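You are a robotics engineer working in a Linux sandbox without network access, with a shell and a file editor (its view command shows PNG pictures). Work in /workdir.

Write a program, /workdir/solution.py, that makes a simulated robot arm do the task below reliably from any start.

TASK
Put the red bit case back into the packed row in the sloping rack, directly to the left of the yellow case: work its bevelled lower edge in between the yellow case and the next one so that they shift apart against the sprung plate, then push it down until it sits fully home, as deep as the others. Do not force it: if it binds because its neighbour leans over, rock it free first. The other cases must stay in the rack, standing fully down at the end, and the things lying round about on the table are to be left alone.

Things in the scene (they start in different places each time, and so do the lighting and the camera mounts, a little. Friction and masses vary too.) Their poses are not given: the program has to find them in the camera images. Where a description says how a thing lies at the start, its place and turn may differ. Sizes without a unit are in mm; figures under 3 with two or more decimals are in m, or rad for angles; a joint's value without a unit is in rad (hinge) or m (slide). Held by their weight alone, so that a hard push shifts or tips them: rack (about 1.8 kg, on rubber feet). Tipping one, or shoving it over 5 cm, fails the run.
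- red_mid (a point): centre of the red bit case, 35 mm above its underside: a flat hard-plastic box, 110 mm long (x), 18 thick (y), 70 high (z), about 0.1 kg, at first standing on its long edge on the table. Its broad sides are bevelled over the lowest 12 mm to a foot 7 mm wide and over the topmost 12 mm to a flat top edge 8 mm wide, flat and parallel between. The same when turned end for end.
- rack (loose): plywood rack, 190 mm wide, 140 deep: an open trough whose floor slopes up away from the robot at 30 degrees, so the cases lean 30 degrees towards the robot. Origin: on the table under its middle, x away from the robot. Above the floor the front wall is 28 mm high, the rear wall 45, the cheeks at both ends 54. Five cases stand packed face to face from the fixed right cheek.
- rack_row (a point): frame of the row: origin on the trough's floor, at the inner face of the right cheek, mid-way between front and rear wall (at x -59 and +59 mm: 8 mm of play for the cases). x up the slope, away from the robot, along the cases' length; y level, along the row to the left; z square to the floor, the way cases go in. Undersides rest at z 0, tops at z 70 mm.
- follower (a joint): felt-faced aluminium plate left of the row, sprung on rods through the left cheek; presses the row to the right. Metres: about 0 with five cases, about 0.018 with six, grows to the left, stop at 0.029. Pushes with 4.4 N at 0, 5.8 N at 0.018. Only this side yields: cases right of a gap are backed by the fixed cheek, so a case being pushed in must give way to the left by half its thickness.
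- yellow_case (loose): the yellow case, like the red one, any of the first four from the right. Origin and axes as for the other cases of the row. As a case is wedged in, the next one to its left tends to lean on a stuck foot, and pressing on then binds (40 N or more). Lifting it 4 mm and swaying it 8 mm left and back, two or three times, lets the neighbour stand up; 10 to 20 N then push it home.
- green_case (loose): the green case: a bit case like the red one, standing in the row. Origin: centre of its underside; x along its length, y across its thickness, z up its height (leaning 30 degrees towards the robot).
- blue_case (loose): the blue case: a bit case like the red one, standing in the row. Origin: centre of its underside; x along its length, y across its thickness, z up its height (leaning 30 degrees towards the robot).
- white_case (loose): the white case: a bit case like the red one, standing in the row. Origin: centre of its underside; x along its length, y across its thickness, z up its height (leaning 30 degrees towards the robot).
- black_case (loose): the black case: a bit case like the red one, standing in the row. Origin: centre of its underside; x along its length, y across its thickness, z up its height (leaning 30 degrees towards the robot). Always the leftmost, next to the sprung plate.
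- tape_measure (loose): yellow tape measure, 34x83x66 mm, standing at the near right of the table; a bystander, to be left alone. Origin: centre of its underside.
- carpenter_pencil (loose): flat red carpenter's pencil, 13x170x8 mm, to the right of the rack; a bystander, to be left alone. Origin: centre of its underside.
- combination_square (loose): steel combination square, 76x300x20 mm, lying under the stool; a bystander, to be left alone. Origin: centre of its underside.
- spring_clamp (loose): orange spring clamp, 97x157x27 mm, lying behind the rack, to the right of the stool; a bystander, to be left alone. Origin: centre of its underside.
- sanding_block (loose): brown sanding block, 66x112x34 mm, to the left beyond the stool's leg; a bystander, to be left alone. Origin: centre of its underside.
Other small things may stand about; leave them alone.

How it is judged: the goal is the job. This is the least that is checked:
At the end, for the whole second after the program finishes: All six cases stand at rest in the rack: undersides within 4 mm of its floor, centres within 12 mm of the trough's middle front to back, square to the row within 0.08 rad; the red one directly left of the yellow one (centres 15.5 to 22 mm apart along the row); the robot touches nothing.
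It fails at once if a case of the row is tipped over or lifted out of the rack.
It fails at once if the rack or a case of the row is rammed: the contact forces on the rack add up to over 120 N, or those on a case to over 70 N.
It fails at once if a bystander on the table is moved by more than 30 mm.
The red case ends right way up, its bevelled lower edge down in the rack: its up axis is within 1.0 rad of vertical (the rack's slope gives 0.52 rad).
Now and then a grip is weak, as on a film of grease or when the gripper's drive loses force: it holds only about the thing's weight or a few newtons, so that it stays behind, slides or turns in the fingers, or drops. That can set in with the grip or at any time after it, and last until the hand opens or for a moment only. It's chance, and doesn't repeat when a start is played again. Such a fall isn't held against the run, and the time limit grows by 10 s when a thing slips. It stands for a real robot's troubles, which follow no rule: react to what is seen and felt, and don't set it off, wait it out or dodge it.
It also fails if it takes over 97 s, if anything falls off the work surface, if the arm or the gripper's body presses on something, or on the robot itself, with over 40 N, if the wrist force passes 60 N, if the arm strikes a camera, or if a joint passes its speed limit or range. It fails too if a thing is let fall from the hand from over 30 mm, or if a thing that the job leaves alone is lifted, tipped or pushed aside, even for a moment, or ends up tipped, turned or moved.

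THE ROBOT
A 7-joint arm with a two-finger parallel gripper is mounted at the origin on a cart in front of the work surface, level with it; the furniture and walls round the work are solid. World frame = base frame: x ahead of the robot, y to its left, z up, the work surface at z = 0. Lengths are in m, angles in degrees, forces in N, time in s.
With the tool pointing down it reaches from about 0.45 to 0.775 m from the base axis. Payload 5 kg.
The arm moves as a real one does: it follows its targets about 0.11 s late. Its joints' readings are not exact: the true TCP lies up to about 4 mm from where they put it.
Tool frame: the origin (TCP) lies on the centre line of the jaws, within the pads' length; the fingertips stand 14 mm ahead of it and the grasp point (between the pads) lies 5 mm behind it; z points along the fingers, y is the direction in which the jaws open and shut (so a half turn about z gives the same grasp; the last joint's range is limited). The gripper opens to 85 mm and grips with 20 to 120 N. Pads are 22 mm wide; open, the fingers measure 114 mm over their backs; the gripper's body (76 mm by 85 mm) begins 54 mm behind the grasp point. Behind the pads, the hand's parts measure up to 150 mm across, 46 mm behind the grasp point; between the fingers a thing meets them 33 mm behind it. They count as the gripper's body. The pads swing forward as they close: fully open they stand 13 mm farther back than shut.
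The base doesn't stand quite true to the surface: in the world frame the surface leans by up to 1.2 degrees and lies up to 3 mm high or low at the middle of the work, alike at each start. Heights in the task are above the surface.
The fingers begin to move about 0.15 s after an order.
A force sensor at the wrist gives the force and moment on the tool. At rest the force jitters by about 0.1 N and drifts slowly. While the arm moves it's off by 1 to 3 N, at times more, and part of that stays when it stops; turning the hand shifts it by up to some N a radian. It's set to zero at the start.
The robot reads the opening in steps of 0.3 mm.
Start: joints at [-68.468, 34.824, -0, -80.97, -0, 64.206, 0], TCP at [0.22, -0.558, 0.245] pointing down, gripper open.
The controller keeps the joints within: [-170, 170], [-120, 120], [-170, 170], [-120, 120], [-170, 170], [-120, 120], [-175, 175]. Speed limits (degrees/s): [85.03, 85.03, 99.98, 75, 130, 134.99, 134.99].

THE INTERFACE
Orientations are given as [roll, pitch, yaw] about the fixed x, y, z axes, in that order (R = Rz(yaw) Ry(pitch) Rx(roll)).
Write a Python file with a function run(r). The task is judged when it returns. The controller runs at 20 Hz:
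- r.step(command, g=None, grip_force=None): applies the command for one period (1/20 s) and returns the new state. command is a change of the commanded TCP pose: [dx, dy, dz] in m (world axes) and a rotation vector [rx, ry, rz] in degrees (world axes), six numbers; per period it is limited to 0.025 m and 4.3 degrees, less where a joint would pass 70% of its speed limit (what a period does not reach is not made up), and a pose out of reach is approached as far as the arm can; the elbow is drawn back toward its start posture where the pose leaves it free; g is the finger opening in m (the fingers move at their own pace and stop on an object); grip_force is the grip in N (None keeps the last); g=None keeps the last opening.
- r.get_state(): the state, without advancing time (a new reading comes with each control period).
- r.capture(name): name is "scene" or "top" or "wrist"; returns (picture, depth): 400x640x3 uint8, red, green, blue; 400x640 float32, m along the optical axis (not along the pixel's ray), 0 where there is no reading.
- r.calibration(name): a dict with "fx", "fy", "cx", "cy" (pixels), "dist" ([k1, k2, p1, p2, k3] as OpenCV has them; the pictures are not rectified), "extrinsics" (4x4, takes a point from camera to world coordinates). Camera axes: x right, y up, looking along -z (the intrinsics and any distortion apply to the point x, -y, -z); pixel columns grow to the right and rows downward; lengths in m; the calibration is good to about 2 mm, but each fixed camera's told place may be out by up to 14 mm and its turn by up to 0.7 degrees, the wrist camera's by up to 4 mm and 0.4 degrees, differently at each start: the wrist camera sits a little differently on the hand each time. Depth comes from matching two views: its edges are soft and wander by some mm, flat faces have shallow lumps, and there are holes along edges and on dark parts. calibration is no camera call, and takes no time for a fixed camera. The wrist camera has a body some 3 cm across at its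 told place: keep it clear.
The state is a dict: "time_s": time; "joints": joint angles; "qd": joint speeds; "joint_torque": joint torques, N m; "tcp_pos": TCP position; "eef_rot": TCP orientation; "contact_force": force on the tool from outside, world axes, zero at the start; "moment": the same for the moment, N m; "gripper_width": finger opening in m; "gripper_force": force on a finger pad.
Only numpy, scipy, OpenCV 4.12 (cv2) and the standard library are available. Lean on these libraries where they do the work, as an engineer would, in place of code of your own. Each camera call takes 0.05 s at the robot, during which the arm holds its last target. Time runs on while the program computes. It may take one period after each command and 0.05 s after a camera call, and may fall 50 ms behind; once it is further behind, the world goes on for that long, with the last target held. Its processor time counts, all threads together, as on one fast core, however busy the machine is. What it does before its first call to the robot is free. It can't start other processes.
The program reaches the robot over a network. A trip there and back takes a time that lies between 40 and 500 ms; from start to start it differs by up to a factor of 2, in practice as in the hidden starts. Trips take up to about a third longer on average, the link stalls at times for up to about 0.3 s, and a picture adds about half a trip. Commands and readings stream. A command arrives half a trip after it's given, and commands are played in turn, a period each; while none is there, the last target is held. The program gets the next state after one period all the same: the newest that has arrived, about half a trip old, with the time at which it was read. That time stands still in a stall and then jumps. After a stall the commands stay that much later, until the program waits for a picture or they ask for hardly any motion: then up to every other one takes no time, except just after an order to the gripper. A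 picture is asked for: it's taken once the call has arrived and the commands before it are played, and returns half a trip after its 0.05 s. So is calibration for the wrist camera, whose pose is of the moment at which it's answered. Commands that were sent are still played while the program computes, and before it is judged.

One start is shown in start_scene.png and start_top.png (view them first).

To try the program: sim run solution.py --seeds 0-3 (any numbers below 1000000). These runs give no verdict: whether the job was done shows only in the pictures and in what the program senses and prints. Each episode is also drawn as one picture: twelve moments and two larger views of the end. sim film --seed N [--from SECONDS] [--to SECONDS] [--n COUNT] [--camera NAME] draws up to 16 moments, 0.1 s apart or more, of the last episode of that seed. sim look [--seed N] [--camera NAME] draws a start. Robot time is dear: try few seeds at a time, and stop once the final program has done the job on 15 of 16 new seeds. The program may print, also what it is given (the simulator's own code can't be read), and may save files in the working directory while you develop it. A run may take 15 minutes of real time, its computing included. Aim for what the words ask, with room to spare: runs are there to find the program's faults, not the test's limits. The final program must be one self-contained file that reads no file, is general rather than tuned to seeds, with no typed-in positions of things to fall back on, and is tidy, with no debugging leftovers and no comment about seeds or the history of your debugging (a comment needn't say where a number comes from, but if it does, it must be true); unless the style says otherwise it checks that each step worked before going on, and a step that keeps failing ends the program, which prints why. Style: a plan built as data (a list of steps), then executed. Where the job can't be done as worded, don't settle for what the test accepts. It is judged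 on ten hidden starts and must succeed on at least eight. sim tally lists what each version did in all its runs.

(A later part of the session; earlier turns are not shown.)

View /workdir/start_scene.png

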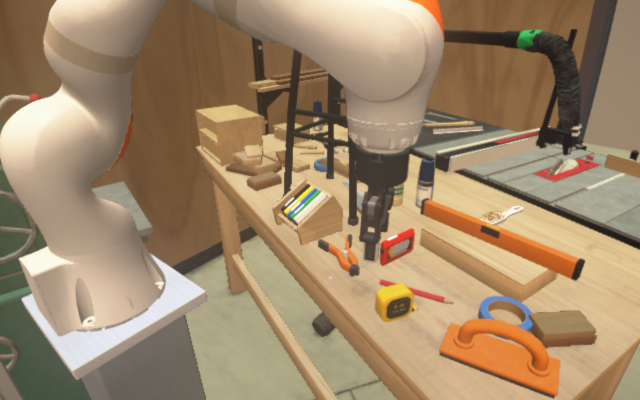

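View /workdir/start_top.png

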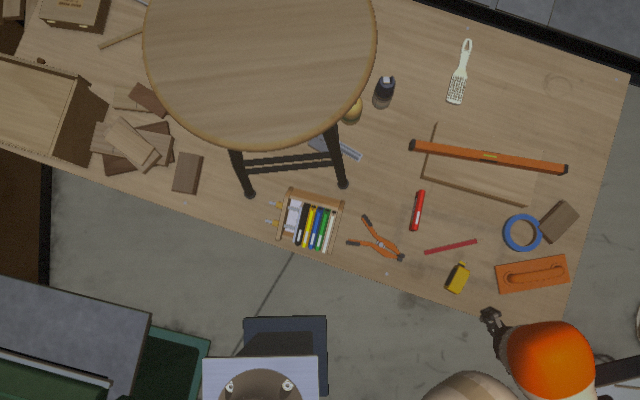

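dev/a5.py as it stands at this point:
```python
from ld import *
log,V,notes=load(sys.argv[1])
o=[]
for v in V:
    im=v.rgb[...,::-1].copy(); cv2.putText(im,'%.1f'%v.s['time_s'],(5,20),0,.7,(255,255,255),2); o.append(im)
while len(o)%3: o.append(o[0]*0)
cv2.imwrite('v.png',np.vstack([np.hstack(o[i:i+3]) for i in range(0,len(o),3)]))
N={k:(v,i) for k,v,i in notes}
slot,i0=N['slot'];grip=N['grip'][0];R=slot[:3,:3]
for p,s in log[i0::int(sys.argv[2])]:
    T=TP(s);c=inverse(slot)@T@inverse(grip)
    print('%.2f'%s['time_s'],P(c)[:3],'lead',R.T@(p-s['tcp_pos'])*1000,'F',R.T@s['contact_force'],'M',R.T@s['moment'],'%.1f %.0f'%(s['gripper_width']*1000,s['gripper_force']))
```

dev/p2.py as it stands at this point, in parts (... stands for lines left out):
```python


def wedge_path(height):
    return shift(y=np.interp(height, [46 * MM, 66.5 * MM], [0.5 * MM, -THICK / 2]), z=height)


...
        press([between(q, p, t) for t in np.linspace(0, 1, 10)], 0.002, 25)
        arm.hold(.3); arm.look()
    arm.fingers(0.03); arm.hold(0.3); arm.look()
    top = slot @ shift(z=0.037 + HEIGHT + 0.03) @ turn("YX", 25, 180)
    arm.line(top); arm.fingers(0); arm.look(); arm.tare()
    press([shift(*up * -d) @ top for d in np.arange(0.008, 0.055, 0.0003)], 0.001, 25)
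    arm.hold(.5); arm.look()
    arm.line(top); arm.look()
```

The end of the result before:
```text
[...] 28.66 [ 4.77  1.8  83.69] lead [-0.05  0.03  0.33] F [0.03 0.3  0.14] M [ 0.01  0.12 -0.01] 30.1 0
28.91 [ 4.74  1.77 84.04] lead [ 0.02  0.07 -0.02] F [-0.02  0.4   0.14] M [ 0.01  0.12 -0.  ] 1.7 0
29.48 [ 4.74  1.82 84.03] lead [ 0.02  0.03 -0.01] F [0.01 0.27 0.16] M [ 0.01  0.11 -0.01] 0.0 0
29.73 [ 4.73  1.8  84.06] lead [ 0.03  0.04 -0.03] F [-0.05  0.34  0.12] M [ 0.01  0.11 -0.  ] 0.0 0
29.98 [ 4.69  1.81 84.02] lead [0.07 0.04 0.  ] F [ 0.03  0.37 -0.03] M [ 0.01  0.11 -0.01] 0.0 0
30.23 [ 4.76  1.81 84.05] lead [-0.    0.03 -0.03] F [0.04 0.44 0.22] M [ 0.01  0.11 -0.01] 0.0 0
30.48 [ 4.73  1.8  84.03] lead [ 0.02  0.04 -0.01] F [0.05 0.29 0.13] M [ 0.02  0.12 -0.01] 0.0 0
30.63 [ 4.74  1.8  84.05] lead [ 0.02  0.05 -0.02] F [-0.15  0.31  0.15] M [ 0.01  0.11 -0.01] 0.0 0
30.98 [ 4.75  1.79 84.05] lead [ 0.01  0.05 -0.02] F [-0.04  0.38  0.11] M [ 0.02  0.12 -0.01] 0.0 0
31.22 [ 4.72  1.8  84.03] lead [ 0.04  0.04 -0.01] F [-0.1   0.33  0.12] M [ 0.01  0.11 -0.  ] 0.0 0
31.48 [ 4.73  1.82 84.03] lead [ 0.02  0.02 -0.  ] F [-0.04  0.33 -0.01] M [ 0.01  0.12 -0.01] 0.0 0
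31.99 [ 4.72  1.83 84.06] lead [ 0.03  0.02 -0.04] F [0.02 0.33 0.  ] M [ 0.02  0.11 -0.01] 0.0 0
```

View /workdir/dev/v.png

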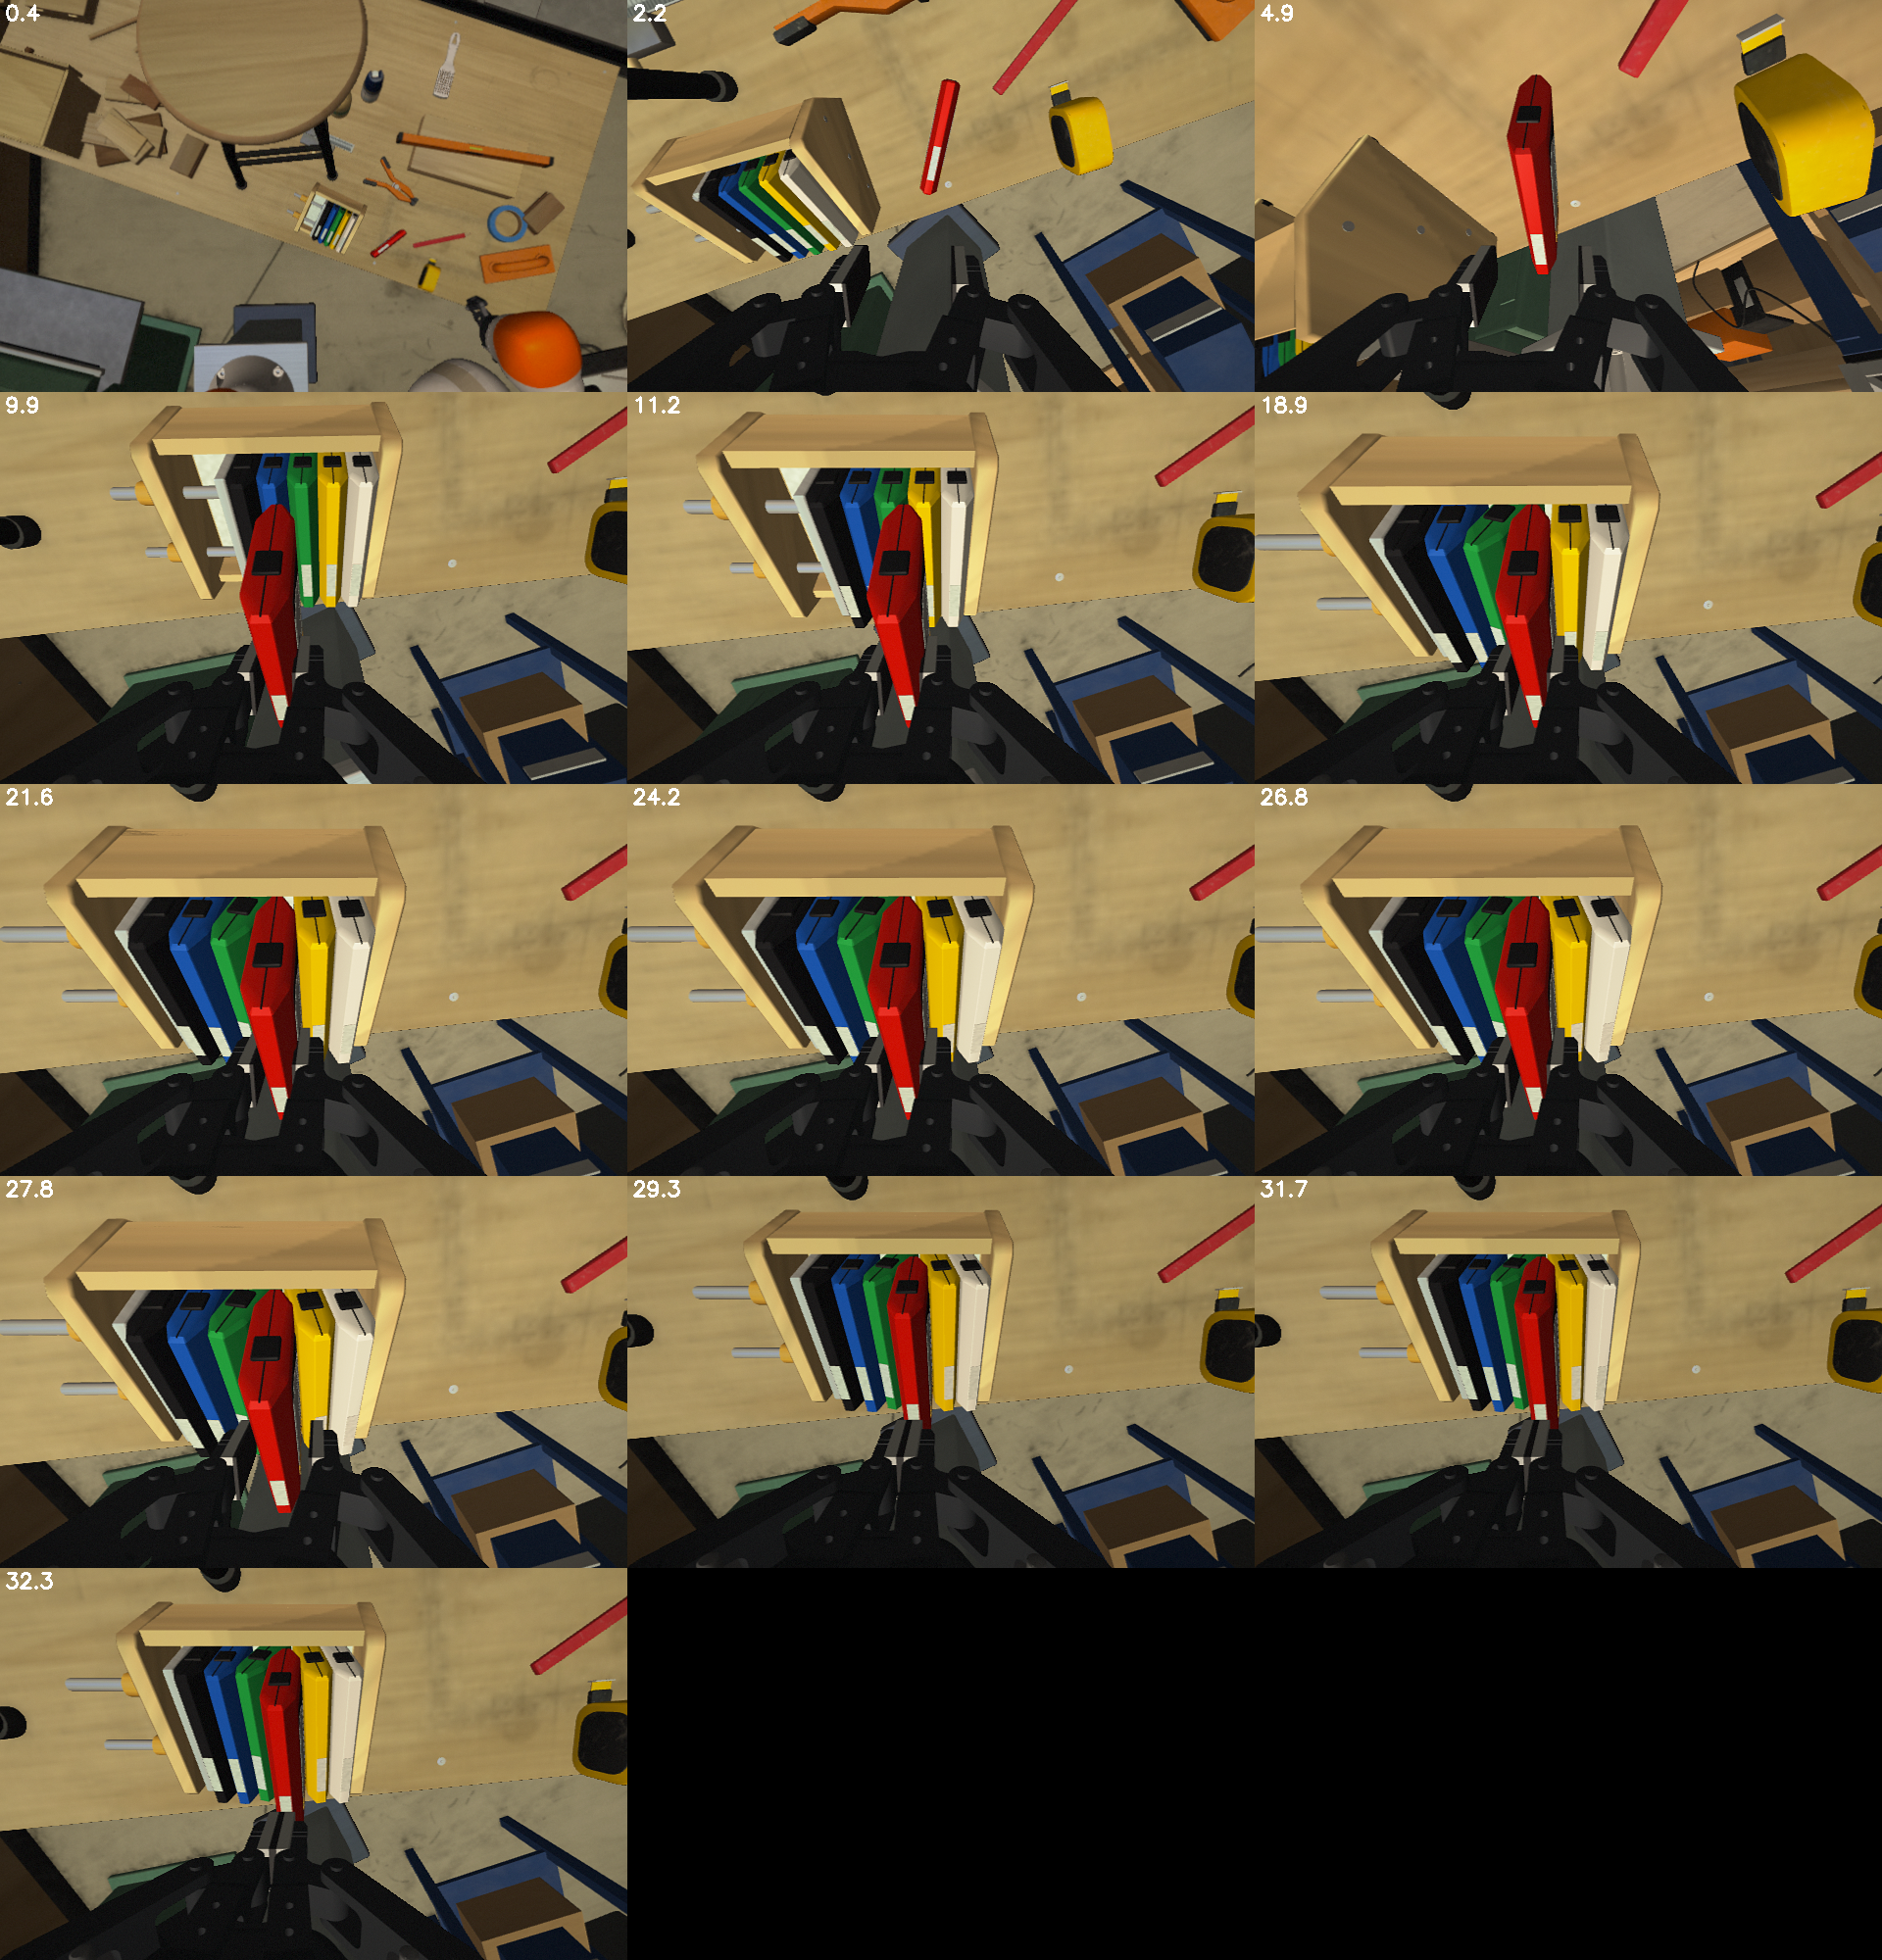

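```bash
cd /workdir; python3 - <<'E'
s=open('dev/p2.py').read()
s=s.replace("[46 * MM, 66.5 * MM], [0.5 * MM, -THICK / 2]","[46 * MM, 66.5 * MM, 69 * MM], [1.8 * MM, -THICK / 2 + 1.3 * MM, -THICK / 2 + 0.3 * MM]")
s=s.replace("range(3):\n        p = arm","range(ROCKS):\n        p = arm")
s=s.replace("0.037 + HEIGHT + 0.03) @ turn","0.037 + HEIGHT + 0.024) @ turn")
s=s.replace("np.arange(0.008, 0.055, 0.0003)], 0.001, 25)","np.arange(0.0, 0.05, 0.0003)], 0.0013, 28)")
s=s.replace("    arm.line(top); arm.fingers(0)","    arm.line(top); r.note('push',0); arm.fingers(0)")
open('dev/p2.py','w').write(s)
E
for n in 0 2; do (cat dev/p1.py dev/p2.py dev/rec.py; echo ROCKS=$n) > dev/t.py; sim run dev/t.py --seeds 2 | grep -v -e False -e True; (cd dev; python3 a5.py 837371 6 | cut -c1-88; cp v.png v$n.png); done
```

View /workdir/dev/v0.png

View /workdir/dev/v2.png

```text
seed 2: ran (29.67 s, 0.23 s of it while the program computed)
  peaks (forces smoothed over 0.04 s; joint_speed as a share of its limit): {'wrist_N': 31.31, 'joint_speed': 0.5}
  printed:
    held [ 0.19  1.71  1.8   1.15 -0.03 -0.42] 0.9423328964613368 [ 0.19  1.71  1.8   1.15 -0.03 -0.42]
    slot [ 489.92 -254.55   45.44   -0.37  -30.92  -27.77] [ 487.8  -254.76   47.42   -1.09  -30.93  -26.49]
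    rec 837371
seed 2 drawn, picture: /workdir/pics/film_6_2.png
1 run
9.96 [ 0.9  11.79 94.19] lead [ 0.04 -0.71 -0.82] F [-0.73  0.24 -1.01] M [-0.    0.03 -
10.27 [ 0.88  8.78 91.16] lead [ -0.7  -14.13 -14.75] F [-0.25  0.48 -0.22] M [ 0.05  0.
10.57 [-0.1  -7.45 75.19] lead [ 0.11 -1.11 -1.22] F [-0.98 -0.07 -2.01] M [-0.    0.01 
10.86 [-0.06 -8.69 73.98] lead [ 0.09  0.07 -0.01] F [-0.71  0.49 -0.94] M [ 0.04  0.03 
11.42 [-0.05 -8.67 73.72] lead [ 0.08  0.05 -1.75] F [-0.56  0.61 -1.  ] M [ 0.03  0.04 
11.72 [-0.05 -8.65 71.87] lead [ 0.07  0.03 -1.5 ] F [-0.64  0.47 -0.81] M [ 0.04  0.03 
12.03 [-0.02 -8.7  70.1 ] lead [ 0.05  0.16 -1.33] F [-0.69  0.41 -1.02] M [ 0.03  0.04 
12.32 [ 0.   -8.39 68.35] lead [ 0.03  0.65 -1.58] F [-0.64  0.43 -0.99] M [ 0.04  0.04 
12.61 [-0.1  -7.93 66.59] lead [ 0.1   0.89 -1.41] F [-0.18 -3.86  6.67] M [-0.9   0.62 
12.92 [-0.15 -7.22 64.93] lead [ 0.15  0.91 -1.36] F [-0.67 -4.06  7.17] M [-0.98  0.72 
13.22 [-0.17 -6.52 63.35] lead [ 0.16  0.95 -1.38] F [-0.69 -4.72  7.49] M [-1.1   0.78 
13.52 [-0.23 -5.77 61.75] lead [ 0.22  0.94 -1.38] F [-0.56 -5.1   8.49] M [-1.24  0.86 
13.82 [-0.22 -5.07 60.12] lead [ 0.21  0.98 -1.35] F [-0.44 -5.84  9.2 ] M [-1.38  0.95 
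14.12 [-0.29 -4.38 58.53] lead [ 0.27  1.02 -1.36] F [-0.39 -6.17 11.04] M [-1.49  1.13 
14.40 [-0.18 -3.7  57.05] lead [ 0.18  1.09 -1.47] F [-0.96 -6.61  6.35] M [-1.54  0.71 
14.72 [-0.21 -2.95 55.36] lead [ 0.21  1.08 -1.39] F [-0.7  -6.7   7.11] M [-1.6   0.71 
15.03 [-0.21 -2.19 53.69] lead [ 0.21  1.06 -1.32] F [-0.86 -7.09  7.19] M [-1.59  0.68 
15.32 [-0.14 -1.47 52.09] lead [ 0.14  1.08 -1.31] F [-0.79 -6.84  7.36] M [-1.6   0.67 
15.62 [-0.15 -0.74 50.47] lead [ 0.15  1.28 -1.7 ] F [-0.53 -6.87  7.26] M [-1.54  0.65 
15.93 [-0.13  0.06 48.82] lead [ 0.13  1.21 -1.64] F [-0.49 -6.77  7.34] M [-1.56  0.66 
16.22 [-0.16  0.79 47.25] lead [ 0.16  1.05 -1.68] F [-0.62 -6.99  7.24] M [-1.53  0.65 
16.52 [-0.14  1.27 45.57] lead [ 0.15  0.56 -1.6 ] F [-0.57 -7.43  5.54] M [-1.64  0.53 
16.79 [-0.14  1.25 44.  ] lead [ 0.15  0.58 -1.63] F [-0.6  -7.55  5.49] M [-1.65  0.52 
17.12 [-0.12  1.23 42.73] lead [ 0.13  0.6  -1.56] F [-0.78 -7.51  6.16] M [-1.7   0.58 
17.43 [-0.14  1.24 40.86] lead [ 0.14  0.58 -1.29] F [-0.8  -7.91  6.22] M [-1.76  0.59 
17.72 [-0.2   1.18 39.32] lead [ 0.19  0.64 -1.35] F [-0.66 -8.35  6.72] M [-1.83  0.65 
18.02 [-0.16  1.14 37.69] lead [ 0.16  0.68 -0.52] F [-0.61 -8.62  7.31] M [-1.85  0.68 
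18.59 [-0.17  1.16 37.35] lead [ 0.17  0.67 -0.18] F [-0.54 -8.69  8.06] M [-1.92  0.75 
18.89 [ 0.03  1.84 37.21] lead [-0.    0.04 -0.04] F [-0.18  0.41  0.16] M [ 0.03  0.01 
19.51 [-0.02  1.86 37.19] lead [ 0.06 -0.07  3.37] F [-0.16  0.45  0.12] M [ 0.03  0.01 
19.80 [ 0.88  1.87 44.75] lead [ 0.16 -0.75 26.25] F [ 0.4   0.38 -1.02] M [ 0.03 -0.01 
20.11 [ 4.51  1.73 74.54] lead [-0.06 -0.04  3.41] F [-0.41  0.39  1.23] M [ 0.01  0.14 
20.42 [ 4.88  1.71 78.01] lead [-0.02  0.07 -0.02] F [-0.22  0.31  0.01] M [ 0.02  0.11 
20.96 [ 4.81  1.74 78.02] lead [ 0.05  0.04 -0.03] F [-0.06  0.32  0.04] M [ 0.01  0.11 
21.26 [ 4.84  1.78 77.77] lead [ 0.02  0.01 -0.98] F [-0.32  0.48  0.23] M [ 0.01  0.11 
21.56 [ 4.92  1.74 76.56] lead [-0.05  0.05 -0.97] F [-0.22  0.36  0.15] M [ 0.01  0.11 
21.85 [ 4.81  1.76 75.36] lead [ 0.05  0.03 -0.97] F [0.05 0.23 0.15] M [ 0.01  0.11 -0.
22.14 [ 4.81  1.75 74.19] lead [ 0.04  0.04 -1.  ] F [-0.07  0.29  0.19] M [ 0.01  0.12 
22.45 [ 4.87  1.75 72.98] lead [-0.01  0.04 -0.99] F [-0.09  0.34  0.2 ] M [ 0.01  0.11 
22.76 [ 4.81  1.76 71.77] lead [ 0.05  0.03 -0.98] F [-0.07  0.13  0.27] M [ 0.    0.12 
23.04 [ 4.83  1.76 70.59] lead [ 0.03  0.03 -1.  ] F [-0.19  0.35  0.15] M [ 0.01  0.11 
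23.36 [ 4.84  1.76 69.38] lead [ 0.01  0.03 -0.99] F [-0.06  0.47  0.32] M [ 0.01  0.11 
23.66 [ 4.79  1.71 68.26] lead [ 0.06  0.07 -1.07] F [0.44 0.14 7.36] M [-0.01  0.61  0.
23.96 [ 4.64  1.73 67.33] lead [ 0.18  0.05 -1.05] F [ 0.17 -0.36 14.6 ] M [-0.09  1.3  
24.24 [ 4.56  1.66 66.5 ] lead [ 0.25  0.12 -1.11] F [ 0.03 -0.22 15.41] M [-0.1   1.39 
24.56 [ 4.63  1.68 65.55] lead [ 0.19  0.1  -1.07] F [ 0.11 -0.31 15.83] M [-0.1   1.46 
24.86 [ 4.57  1.72 64.67] lead [ 0.24  0.07 -1.08] F [-0.15 -0.39 16.47] M [-0.11  1.52 
25.06 [ 4.58  1.7  64.07] lead [ 0.24  0.09 -1.09] F [-0.2  -0.42 16.88] M [-0.11  1.56 
25.45 [ 4.57  1.73 63.17] lead [ 0.24  0.05 -1.09] F [-0.36 -0.44 17.89] M [-0.11  1.67 
25.76 [ 4.52  1.7  62.24] lead [ 0.28  0.08 -1.06] F [-0.03 -0.42 18.63] M [-0.12  1.73 
26.05 [ 4.56  1.68 61.45] lead [ 0.24  0.1  -1.16] F [-0.14  0.08 20.75] M [-0.04  1.87 
26.36 [ 4.5   1.77 60.56] lead [ 0.29  0.02 -1.17] F [ 0.03  0.82 23.32] M [ 0.12  2.08 
26.65 [ 4.47  1.84 59.85] lead [ 0.32 -0.05 -1.07] F [ 0.34  1.36 27.06] M [ 0.28  2.34 
26.96 [ 4.44  1.88 59.25] lead [ 0.34 -0.08 -0.77] F [ 0.25  2.04 29.8 ] M [ 0.44  2.55 
27.26 [ 4.44  1.93 58.99] lead [ 0.34 -0.13 -0.51] F [ 0.4   2.59 31.49] M [ 0.52  2.67 
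27.80 [ 4.42  1.89 58.99] lead [ 0.36 -0.09  5.35] F [ 0.46  2.51 31.35] M [ 0.51  2.68 
seed 2: ran (44.45 s, 0.33 s of it while the program computed)
  peaks (forces smoothed over 0.04 s; joint_speed as a share of its limit): {'wrist_N': 45.82, 'joint_speed': 0.5}
  printed:
    held [ 0.14  1.74  1.8   1.17 -0.03 -0.43] 0.9423328964613368 [ 0.14  1.74  1.8   1.17 -0.03 -0.43]
    slot [ 489.92 -254.55   45.44   -0.37  -30.92  -27.77] [ 487.78 -254.71   47.39   -1.09  -30.93  -26.49]
    rec 837371
seed 2 drawn, picture: /workdir/pics/film_7_2.png
1 run
10.05 [ 0.91 11.82 94.19] lead [ 0.04 -0.73 -0.81] F [-0.6   0.18 -0.89] M [-0.    0.03 
10.36 [ 0.86  8.43 90.83] lead [ -0.67 -13.78 -14.41] F [-0.34  0.59 -0.31] M [ 0.04  0.
10.66 [-0.04 -7.62 75.02] lead [ 0.05 -0.95 -1.05] F [-0.82  0.18 -2.37] M [ 0.    0.01 
10.95 [-0.08 -8.66 73.98] lead [ 0.1   0.04 -0.01] F [-0.64  0.45 -0.97] M [ 0.04  0.04 
11.52 [-0.03 -8.72 73.8 ] lead [ 0.05  0.09 -1.83] F [-0.67  0.47 -1.16] M [ 0.04  0.04 
11.79 [-0.   -8.66 72.01] lead [ 0.03  0.04 -1.64] F [-0.6   0.44 -0.78] M [ 0.04  0.04 
12.12 [-0.03 -8.67 70.25] lead [ 0.05  0.13 -1.48] F [-0.68  0.48 -1.17] M [ 0.04  0.03 
12.42 [-0.06 -8.39 68.32] lead [ 0.08  0.65 -1.55] F [-0.68  0.53 -1.07] M [ 0.04  0.03 
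12.72 [-0.18 -8.   66.63] lead [ 0.18  0.95 -1.46] F [-0.02 -3.55  7.02] M [-0.87  0.62 
13.01 [-0.13 -7.26 65.1 ] lead [ 0.13  0.96 -1.53] F [-0.55 -3.97  7.16] M [-1.01  0.72 
13.32 [-0.2  -6.61 63.45] lead [ 0.19  1.04 -1.48] F [-0.56 -4.51  7.89] M [-1.14  0.8  
13.62 [-0.2  -5.85 61.88] lead [ 0.2   1.02 -1.51] F [-0.49 -5.31  8.58] M [-1.25  0.85 
13.92 [-0.21 -5.15 60.3 ] lead [ 0.2   1.06 -1.52] F [-0.5  -5.57  9.36] M [-1.37  0.94 
14.21 [-0.21 -4.47 58.73] lead [ 0.2   1.11 -1.56] F [-0.62 -6.21 10.23] M [-1.49  1.02 
14.52 [-0.21 -3.69 57.04] lead [ 0.21  1.08 -1.47] F [-0.98 -6.56  6.53] M [-1.56  0.69 
14.81 [-0.18 -3.06 55.49] lead [ 0.18  1.18 -1.52] F [-0.77 -6.69  6.92] M [-1.6   0.69 
15.11 [-0.2  -2.27 53.89] lead [ 0.19  1.14 -1.52] F [-0.95 -6.77  7.15] M [-1.59  0.66 
15.41 [-0.16 -1.57 52.28] lead [ 0.16  1.18 -1.51] F [-0.53 -6.85  7.08] M [-1.59  0.65 
15.72 [-0.14 -0.8  50.65] lead [ 0.14  1.15 -1.48] F [-0.46 -6.8   7.06] M [-1.57  0.64 
16.01 [-0.13 -0.12 49.11] lead [ 0.14  1.21 -1.54] F [-0.55 -6.83  7.02] M [-1.53  0.63 
16.30 [-0.11  0.67 47.52] lead [ 0.11  1.16 -1.54] F [-0.42 -6.62  6.95] M [-1.5   0.62 
16.61 [-0.17  1.26 45.86] lead [ 0.17  0.58 -1.49] F [-0.72 -7.08  5.43] M [-1.61  0.5  
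16.79 [-0.11  1.31 44.92] lead [ 0.12  0.52 -1.74] F [-0.64 -7.44  5.68] M [-1.61  0.52 
17.19 [-0.17  1.24 43.27] lead [ 0.17  0.59 -1.69] F [-0.75 -7.77  6.02] M [-1.67  0.56 
17.52 [-0.2   1.26 41.59] lead [ 0.2   0.57 -1.62] F [-0.66 -7.84  6.47] M [-1.73  0.6  
17.82 [-0.18  1.18 39.87] lead [ 0.18  0.65 -1.49] F [-0.51 -8.1   6.57] M [-1.79  0.61 
18.12 [-0.18  1.16 38.24] lead [ 0.17  0.66 -1.07] F [-0.52 -8.41  7.29] M [-1.88  0.68 
18.68 [-0.22  1.18 37.36] lead [0.21 0.65 0.57] F [-0.54 -8.61  8.06] M [-1.92  0.75  0.
18.97 [-0.08  1.46 39.01] lead [0.1  0.65 2.16] F [-0.87 -4.22 -1.28] M [-1.06  0.01  0.
19.26 [-0.07  1.47 41.17] lead [0.09 6.77 0.01] F [-0.79 -4.57 -1.31] M [-1.02 -0.    0.
19.58 [-0.08  5.93 41.18] lead [ 0.1   2.3  -0.01] F [-0.94 -7.3  -0.85] M [-1.65 -0.01 
19.87 [-0.03  8.77 41.17] lead [ 0.06 -6.66 -0.  ] F [-0.59 -4.76 -1.12] M [-1.15 -0.05 
20.18 [-0.08  2.86 41.25] lead [ 0.1  -1.01 -1.86] F [-0.65 -4.65  2.57] M [-1.04  0.27 
20.47 [-0.13  1.39 39.86] lead [ 0.14  0.45 -1.35] F [-0.79 -5.28  3.07] M [-1.21  0.3  
20.77 [-0.13  1.37 38.01] lead [ 0.13  0.47 -0.84] F [-0.76 -5.49  3.2 ] M [-1.26  0.33 
21.34 [-0.14  1.38 37.27] lead [0.15 0.46 0.16] F [-0.76 -5.71  3.63] M [-1.29  0.36  0.
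21.64 [-0.04  1.38 38.41] lead [0.07 0.46 2.76] F [-0.9  -5.06 -2.11] M [-1.15 -0.05  0.
21.94 [-0.04  1.95 41.14] lead [0.07 5.22 0.03] F [-0.56 -5.94 -2.12] M [-1.26 -0.05  0.
22.23 [-0.03  7.55 41.17] lead [0.06 1.49 0.01] F [-0.52 -5.31 -1.43] M [-1.24 -0.03  0.
22.54 [-0.04  7.52 41.17] lead [ 0.06 -4.87  0.01] F [-0.51 -4.36 -0.14] M [-0.99  0.06 
22.82 [-0.08  1.9  41.26] lead [ 0.1  -0.05 -1.42] F [-0.69 -4.85  2.73] M [-1.09  0.3  
23.12 [-0.14  1.4  39.66] lead [ 0.15  0.44 -1.6 ] F [-0.57 -5.53  3.45] M [-1.22  0.31 
23.43 [-0.1   1.39 38.1 ] lead [ 0.11  0.45 -0.92] F [-0.61 -5.6   3.5 ] M [-1.26  0.34 
23.98 [-0.08  1.38 37.28] lead [ 0.1   0.46 -0.11] F [-0.73 -5.81  3.82] M [-1.29  0.37 
24.28 [ 0.02  1.81 37.19] lead [ 0.01  0.07 -0.02] F [-0.07  0.33  0.21] M [ 0.04  0.02 
24.60 [ 0.01  1.86 37.2 ] lead [ 0.02  0.02 -0.03] F [-0.08  0.3   0.23] M [ 0.03  0.01 
25.06 [ 0.01  1.8  37.29] lead [ 0.09 -0.59 23.55] F [-0.05  0.31 -0.39] M [ 0.03 -0.01 
25.47 [ 2.38  1.86 57.07] lead [ 0.04 -0.59 20.74] F [-0.6   0.14 -0.07] M [ 0.03  0.06 
25.77 [ 4.91  1.71 77.69] lead [-0.14  0.09  0.29] F [-0.28  0.19  0.53] M [ 0.01  0.12 
26.37 [ 4.84  1.73 78.01] lead [-0.03  0.08 -0.03] F [-0.1   0.35 -0.02] M [ 0.01  0.11 
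26.72 [ 4.76  1.82 78.  ] lead [ 0.04 -0.   -0.62] F [-0.01  0.33  0.09] M [ 0.01  0.11 
27.00 [ 4.78  1.74 77.1 ] lead [ 0.03  0.07 -0.91] F [-0.37  0.34 -0.08] M [ 0.02  0.11 
27.32 [ 4.81  1.79 75.81] lead [-0.01  0.03 -0.82] F [-0.04  0.43 -0.06] M [ 0.01  0.11 
27.62 [ 4.77  1.8  74.66] lead [ 0.03  0.02 -0.87] F [-0.17  0.14  0.03] M [ 0.01  0.11 
27.92 [ 4.77  1.74 73.46] lead [ 0.04  0.07 -0.87] F [-0.2   0.31  0.08] M [ 0.01  0.11 
28.21 [ 4.75  1.75 72.29] lead [ 0.05  0.06 -0.9 ] F [0.   0.31 0.02] M [ 0.01  0.11 -0.
28.52 [ 4.81  1.79 71.05] lead [-0.    0.03 -0.86] F [ 0.03  0.48 -0.05] M [ 0.01  0.11 
28.82 [ 4.8   1.78 69.85] lead [ 0.01  0.04 -0.86] F [0.11 0.44 0.06] M [ 0.01  0.11 -0.
29.12 [ 4.79  1.73 68.65] lead [ 0.01  0.08 -0.86] F [ 0.04  0.36 -0.07] M [ 0.01  0.11 
29.42 [ 4.65  1.75 67.57] lead [ 0.13  0.06 -0.98] F [-0.24  0.15  7.08] M [-0.01  0.77 
29.72 [ 4.58  1.74 66.48] lead [ 0.19  0.07 -1.1 ] F [-0.61  0.21  7.79] M [-0.02  0.83 
30.02 [ 4.65  1.8  65.41] lead [ 0.13  0.02 -0.92] F [-0.64 -0.1   7.91] M [-0.01  0.85 
30.32 [ 4.52  1.74 64.4 ] lead [ 0.24  0.07 -1.12] F [-0.53  0.16  8.05] M [-0.02  0.88 
30.62 [ 4.63  1.76 63.35] lead [ 0.15  0.05 -0.96] F [-0.76  0.06  8.34] M [-0.02  0.9  
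30.89 [ 4.61  1.78 62.56] lead [ 0.17  0.03 -0.48] F [-0.66  0.09  8.58] M [-0.02  0.92 
31.21 [ 4.6   1.78 62.1 ] lead [ 0.18  0.03 -0.92] F [-0.56  0.02  8.81] M [-0.02  0.94 
31.50 [ 4.58  1.73 60.99] lead [ 0.19  0.08 -1.01] F [-0.68  0.06  9.11] M [-0.02  0.98 
31.82 [ 4.59  1.73 59.93] lead [ 0.18  0.08 -1.14] F [-0.47  0.15  9.32] M [-0.02  1.01 
32.11 [ 4.6   1.78 58.91] lead [ 0.18  0.04 -1.02] F [-0.65  0.05  9.67] M [-0.03  1.04 
32.41 [ 4.59  1.77 57.85] lead [ 0.18  0.04 -1.17] F [-0.67  0.07 10.07] M [-0.03  1.05 
32.69 [ 4.56  1.73 56.91] lead [ 0.2   0.08 -1.13] F [-0.71  0.06 10.37] M [-0.04  1.09 
33.02 [ 4.58  1.77 56.01] lead [ 0.19  0.05 -1.13] F [-0.72  0.03 11.17] M [-0.04  1.13 
33.32 [ 4.55  1.76 55.03] lead [ 0.22  0.05 -1.05] F [-0.86  0.1  11.53] M [-0.05  1.18 
33.61 [ 4.57  1.77 54.17] lead [ 0.19  0.04 -1.09] F [-0.6  -0.06 12.37] M [-0.06  1.24 
33.90 [ 4.46  1.74 53.4 ] lead [ 0.29  0.07 -1.22] F [-0.12 -0.27 19.53] M [-0.06  1.75 
34.22 [ 4.45  1.73 52.56] lead [ 0.3   0.08 -0.98] F [ 0.06 -0.16 22.43] M [-0.08  1.98 
34.47 [ 4.39  1.72 51.84] lead [ 0.35  0.09 -1.16] F [-0.15 -0.11 20.67] M [-0.07  1.9  
34.79 [ 4.44  1.77 51.07] lead [ 0.3   0.04 -0.98] F [-0.1  -0.25 21.21] M [-0.07  1.93 
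35.11 [ 4.41  1.77 50.16] lead [ 0.33  0.04 -0.97] F [-0.42 -0.15 20.34] M [-0.06  1.89 
35.42 [ 4.44  1.75 49.24] lead [ 0.3   0.06 -0.96] F [-0.62 -0.12 20.07] M [-0.06  1.87 
35.72 [ 4.44  1.72 48.35] lead [ 0.3   0.09 -0.97] F [-0.17 -0.2  22.24] M [-0.06  2.03 
36.02 [ 4.42  1.72 47.48] lead [ 0.32  0.09 -0.99] F [-0.44 -0.02 20.23] M [-0.05  1.9  
36.31 [ 4.39  1.76 46.6 ] lead [ 0.35  0.06 -1.02] F [-0.38 -0.07 22.43] M [-0.06  2.04 
36.62 [ 4.41  1.74 45.71] lead [ 0.33  0.07 -1.02] F [-0.45 -0.18 22.86] M [-0.07  2.08 
36.92 [ 4.34  1.76 44.82] lead [ 0.39  0.05 -1.04] F [-0.57 -0.15 20.4 ] M [-0.06  1.93 
37.22 [ 4.42  1.72 44.02] lead [ 0.32  0.09 -1.14] F [-0.61 -0.05 20.98] M [-0.06  1.99 
37.52 [ 4.77  1.81 42.82] lead [ 0.04  0.   -0.83] F [-0.11  0.54  0.25] M [ 0.01  0.11 
37.82 [ 4.76  1.78 41.78] lead [ 0.04  0.03 -0.4 ] F [-0.02  0.48  0.11] M [ 0.01  0.11 
38.12 [ 4.82  1.77 41.26] lead [-0.01  0.04 -1.07] F [-0.11  0.52  0.98] M [ 0.01  0.19 
38.41 [ 4.71  1.76 40.16] lead [ 0.08  0.06 -1.17] F [-0.03  0.23  5.43] M [ 0.    0.53 
38.72 [ 4.7   1.77 38.95] lead [ 0.09  0.04 -0.87] F [-0.19  0.14  5.72] M [-0.01  0.56 
39.01 [ 4.68  1.81 37.85] lead [ 0.1   0.   -0.97] F [-0.01  0.4   5.73] M [-0.02  0.56 
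39.32 [ 4.69  1.77 36.77] lead [ 0.1   0.04 -1.08] F [-0.07  0.2   5.98] M [-0.03  0.58 
39.62 [ 4.68  1.75 35.71] lead [ 0.1   0.06 -0.92] F [0.02 0.03 5.96] M [-0.04  0.59  0.
39.91 [ 4.67  1.77 34.67] lead [ 0.12  0.04 -1.09] F [-0.12 -0.06  6.36] M [-0.04  0.6  
40.22 [ 4.68  1.76 33.61] lead [ 0.11  0.05 -0.93] F [-0.06  0.07  6.31] M [-0.03  0.63 
40.51 [ 4.74  1.78 32.6 ] lead [ 0.05  0.03 -1.11] F [-0.08  0.01  6.58] M [-0.03  0.63 
40.81 [ 4.65  1.78 31.57] lead [ 0.13  0.04 -0.98] F [-0.17  0.11  9.2 ] M [-0.05  0.86 
41.12 [ 4.12  1.74 30.65] lead [ 0.6   0.07 -0.97] F [-3.77  0.03 13.81] M [-0.06  2.   
41.42 [ 3.75  1.69 29.93] lead [ 0.91  0.11 -1.16] F [-4.13 -0.35 28.27] M [-0.12  3.31 
41.71 [ 3.69  1.66 29.56] lead [ 0.94  0.15 -0.79] F [-2.25 -0.54 45.67] M [-0.17  4.44 
42.29 [ 3.69  1.69 29.55] lead [0.94 0.12 2.3 ] F [-2.35 -0.39 45.86] M [-0.13  4.47  0.
42.59 [ 4.61  1.78 36.41] lead [ 0.18  0.03 26.21] F [ 0.04  0.25 -1.07] M [ 0.01  0.09
```

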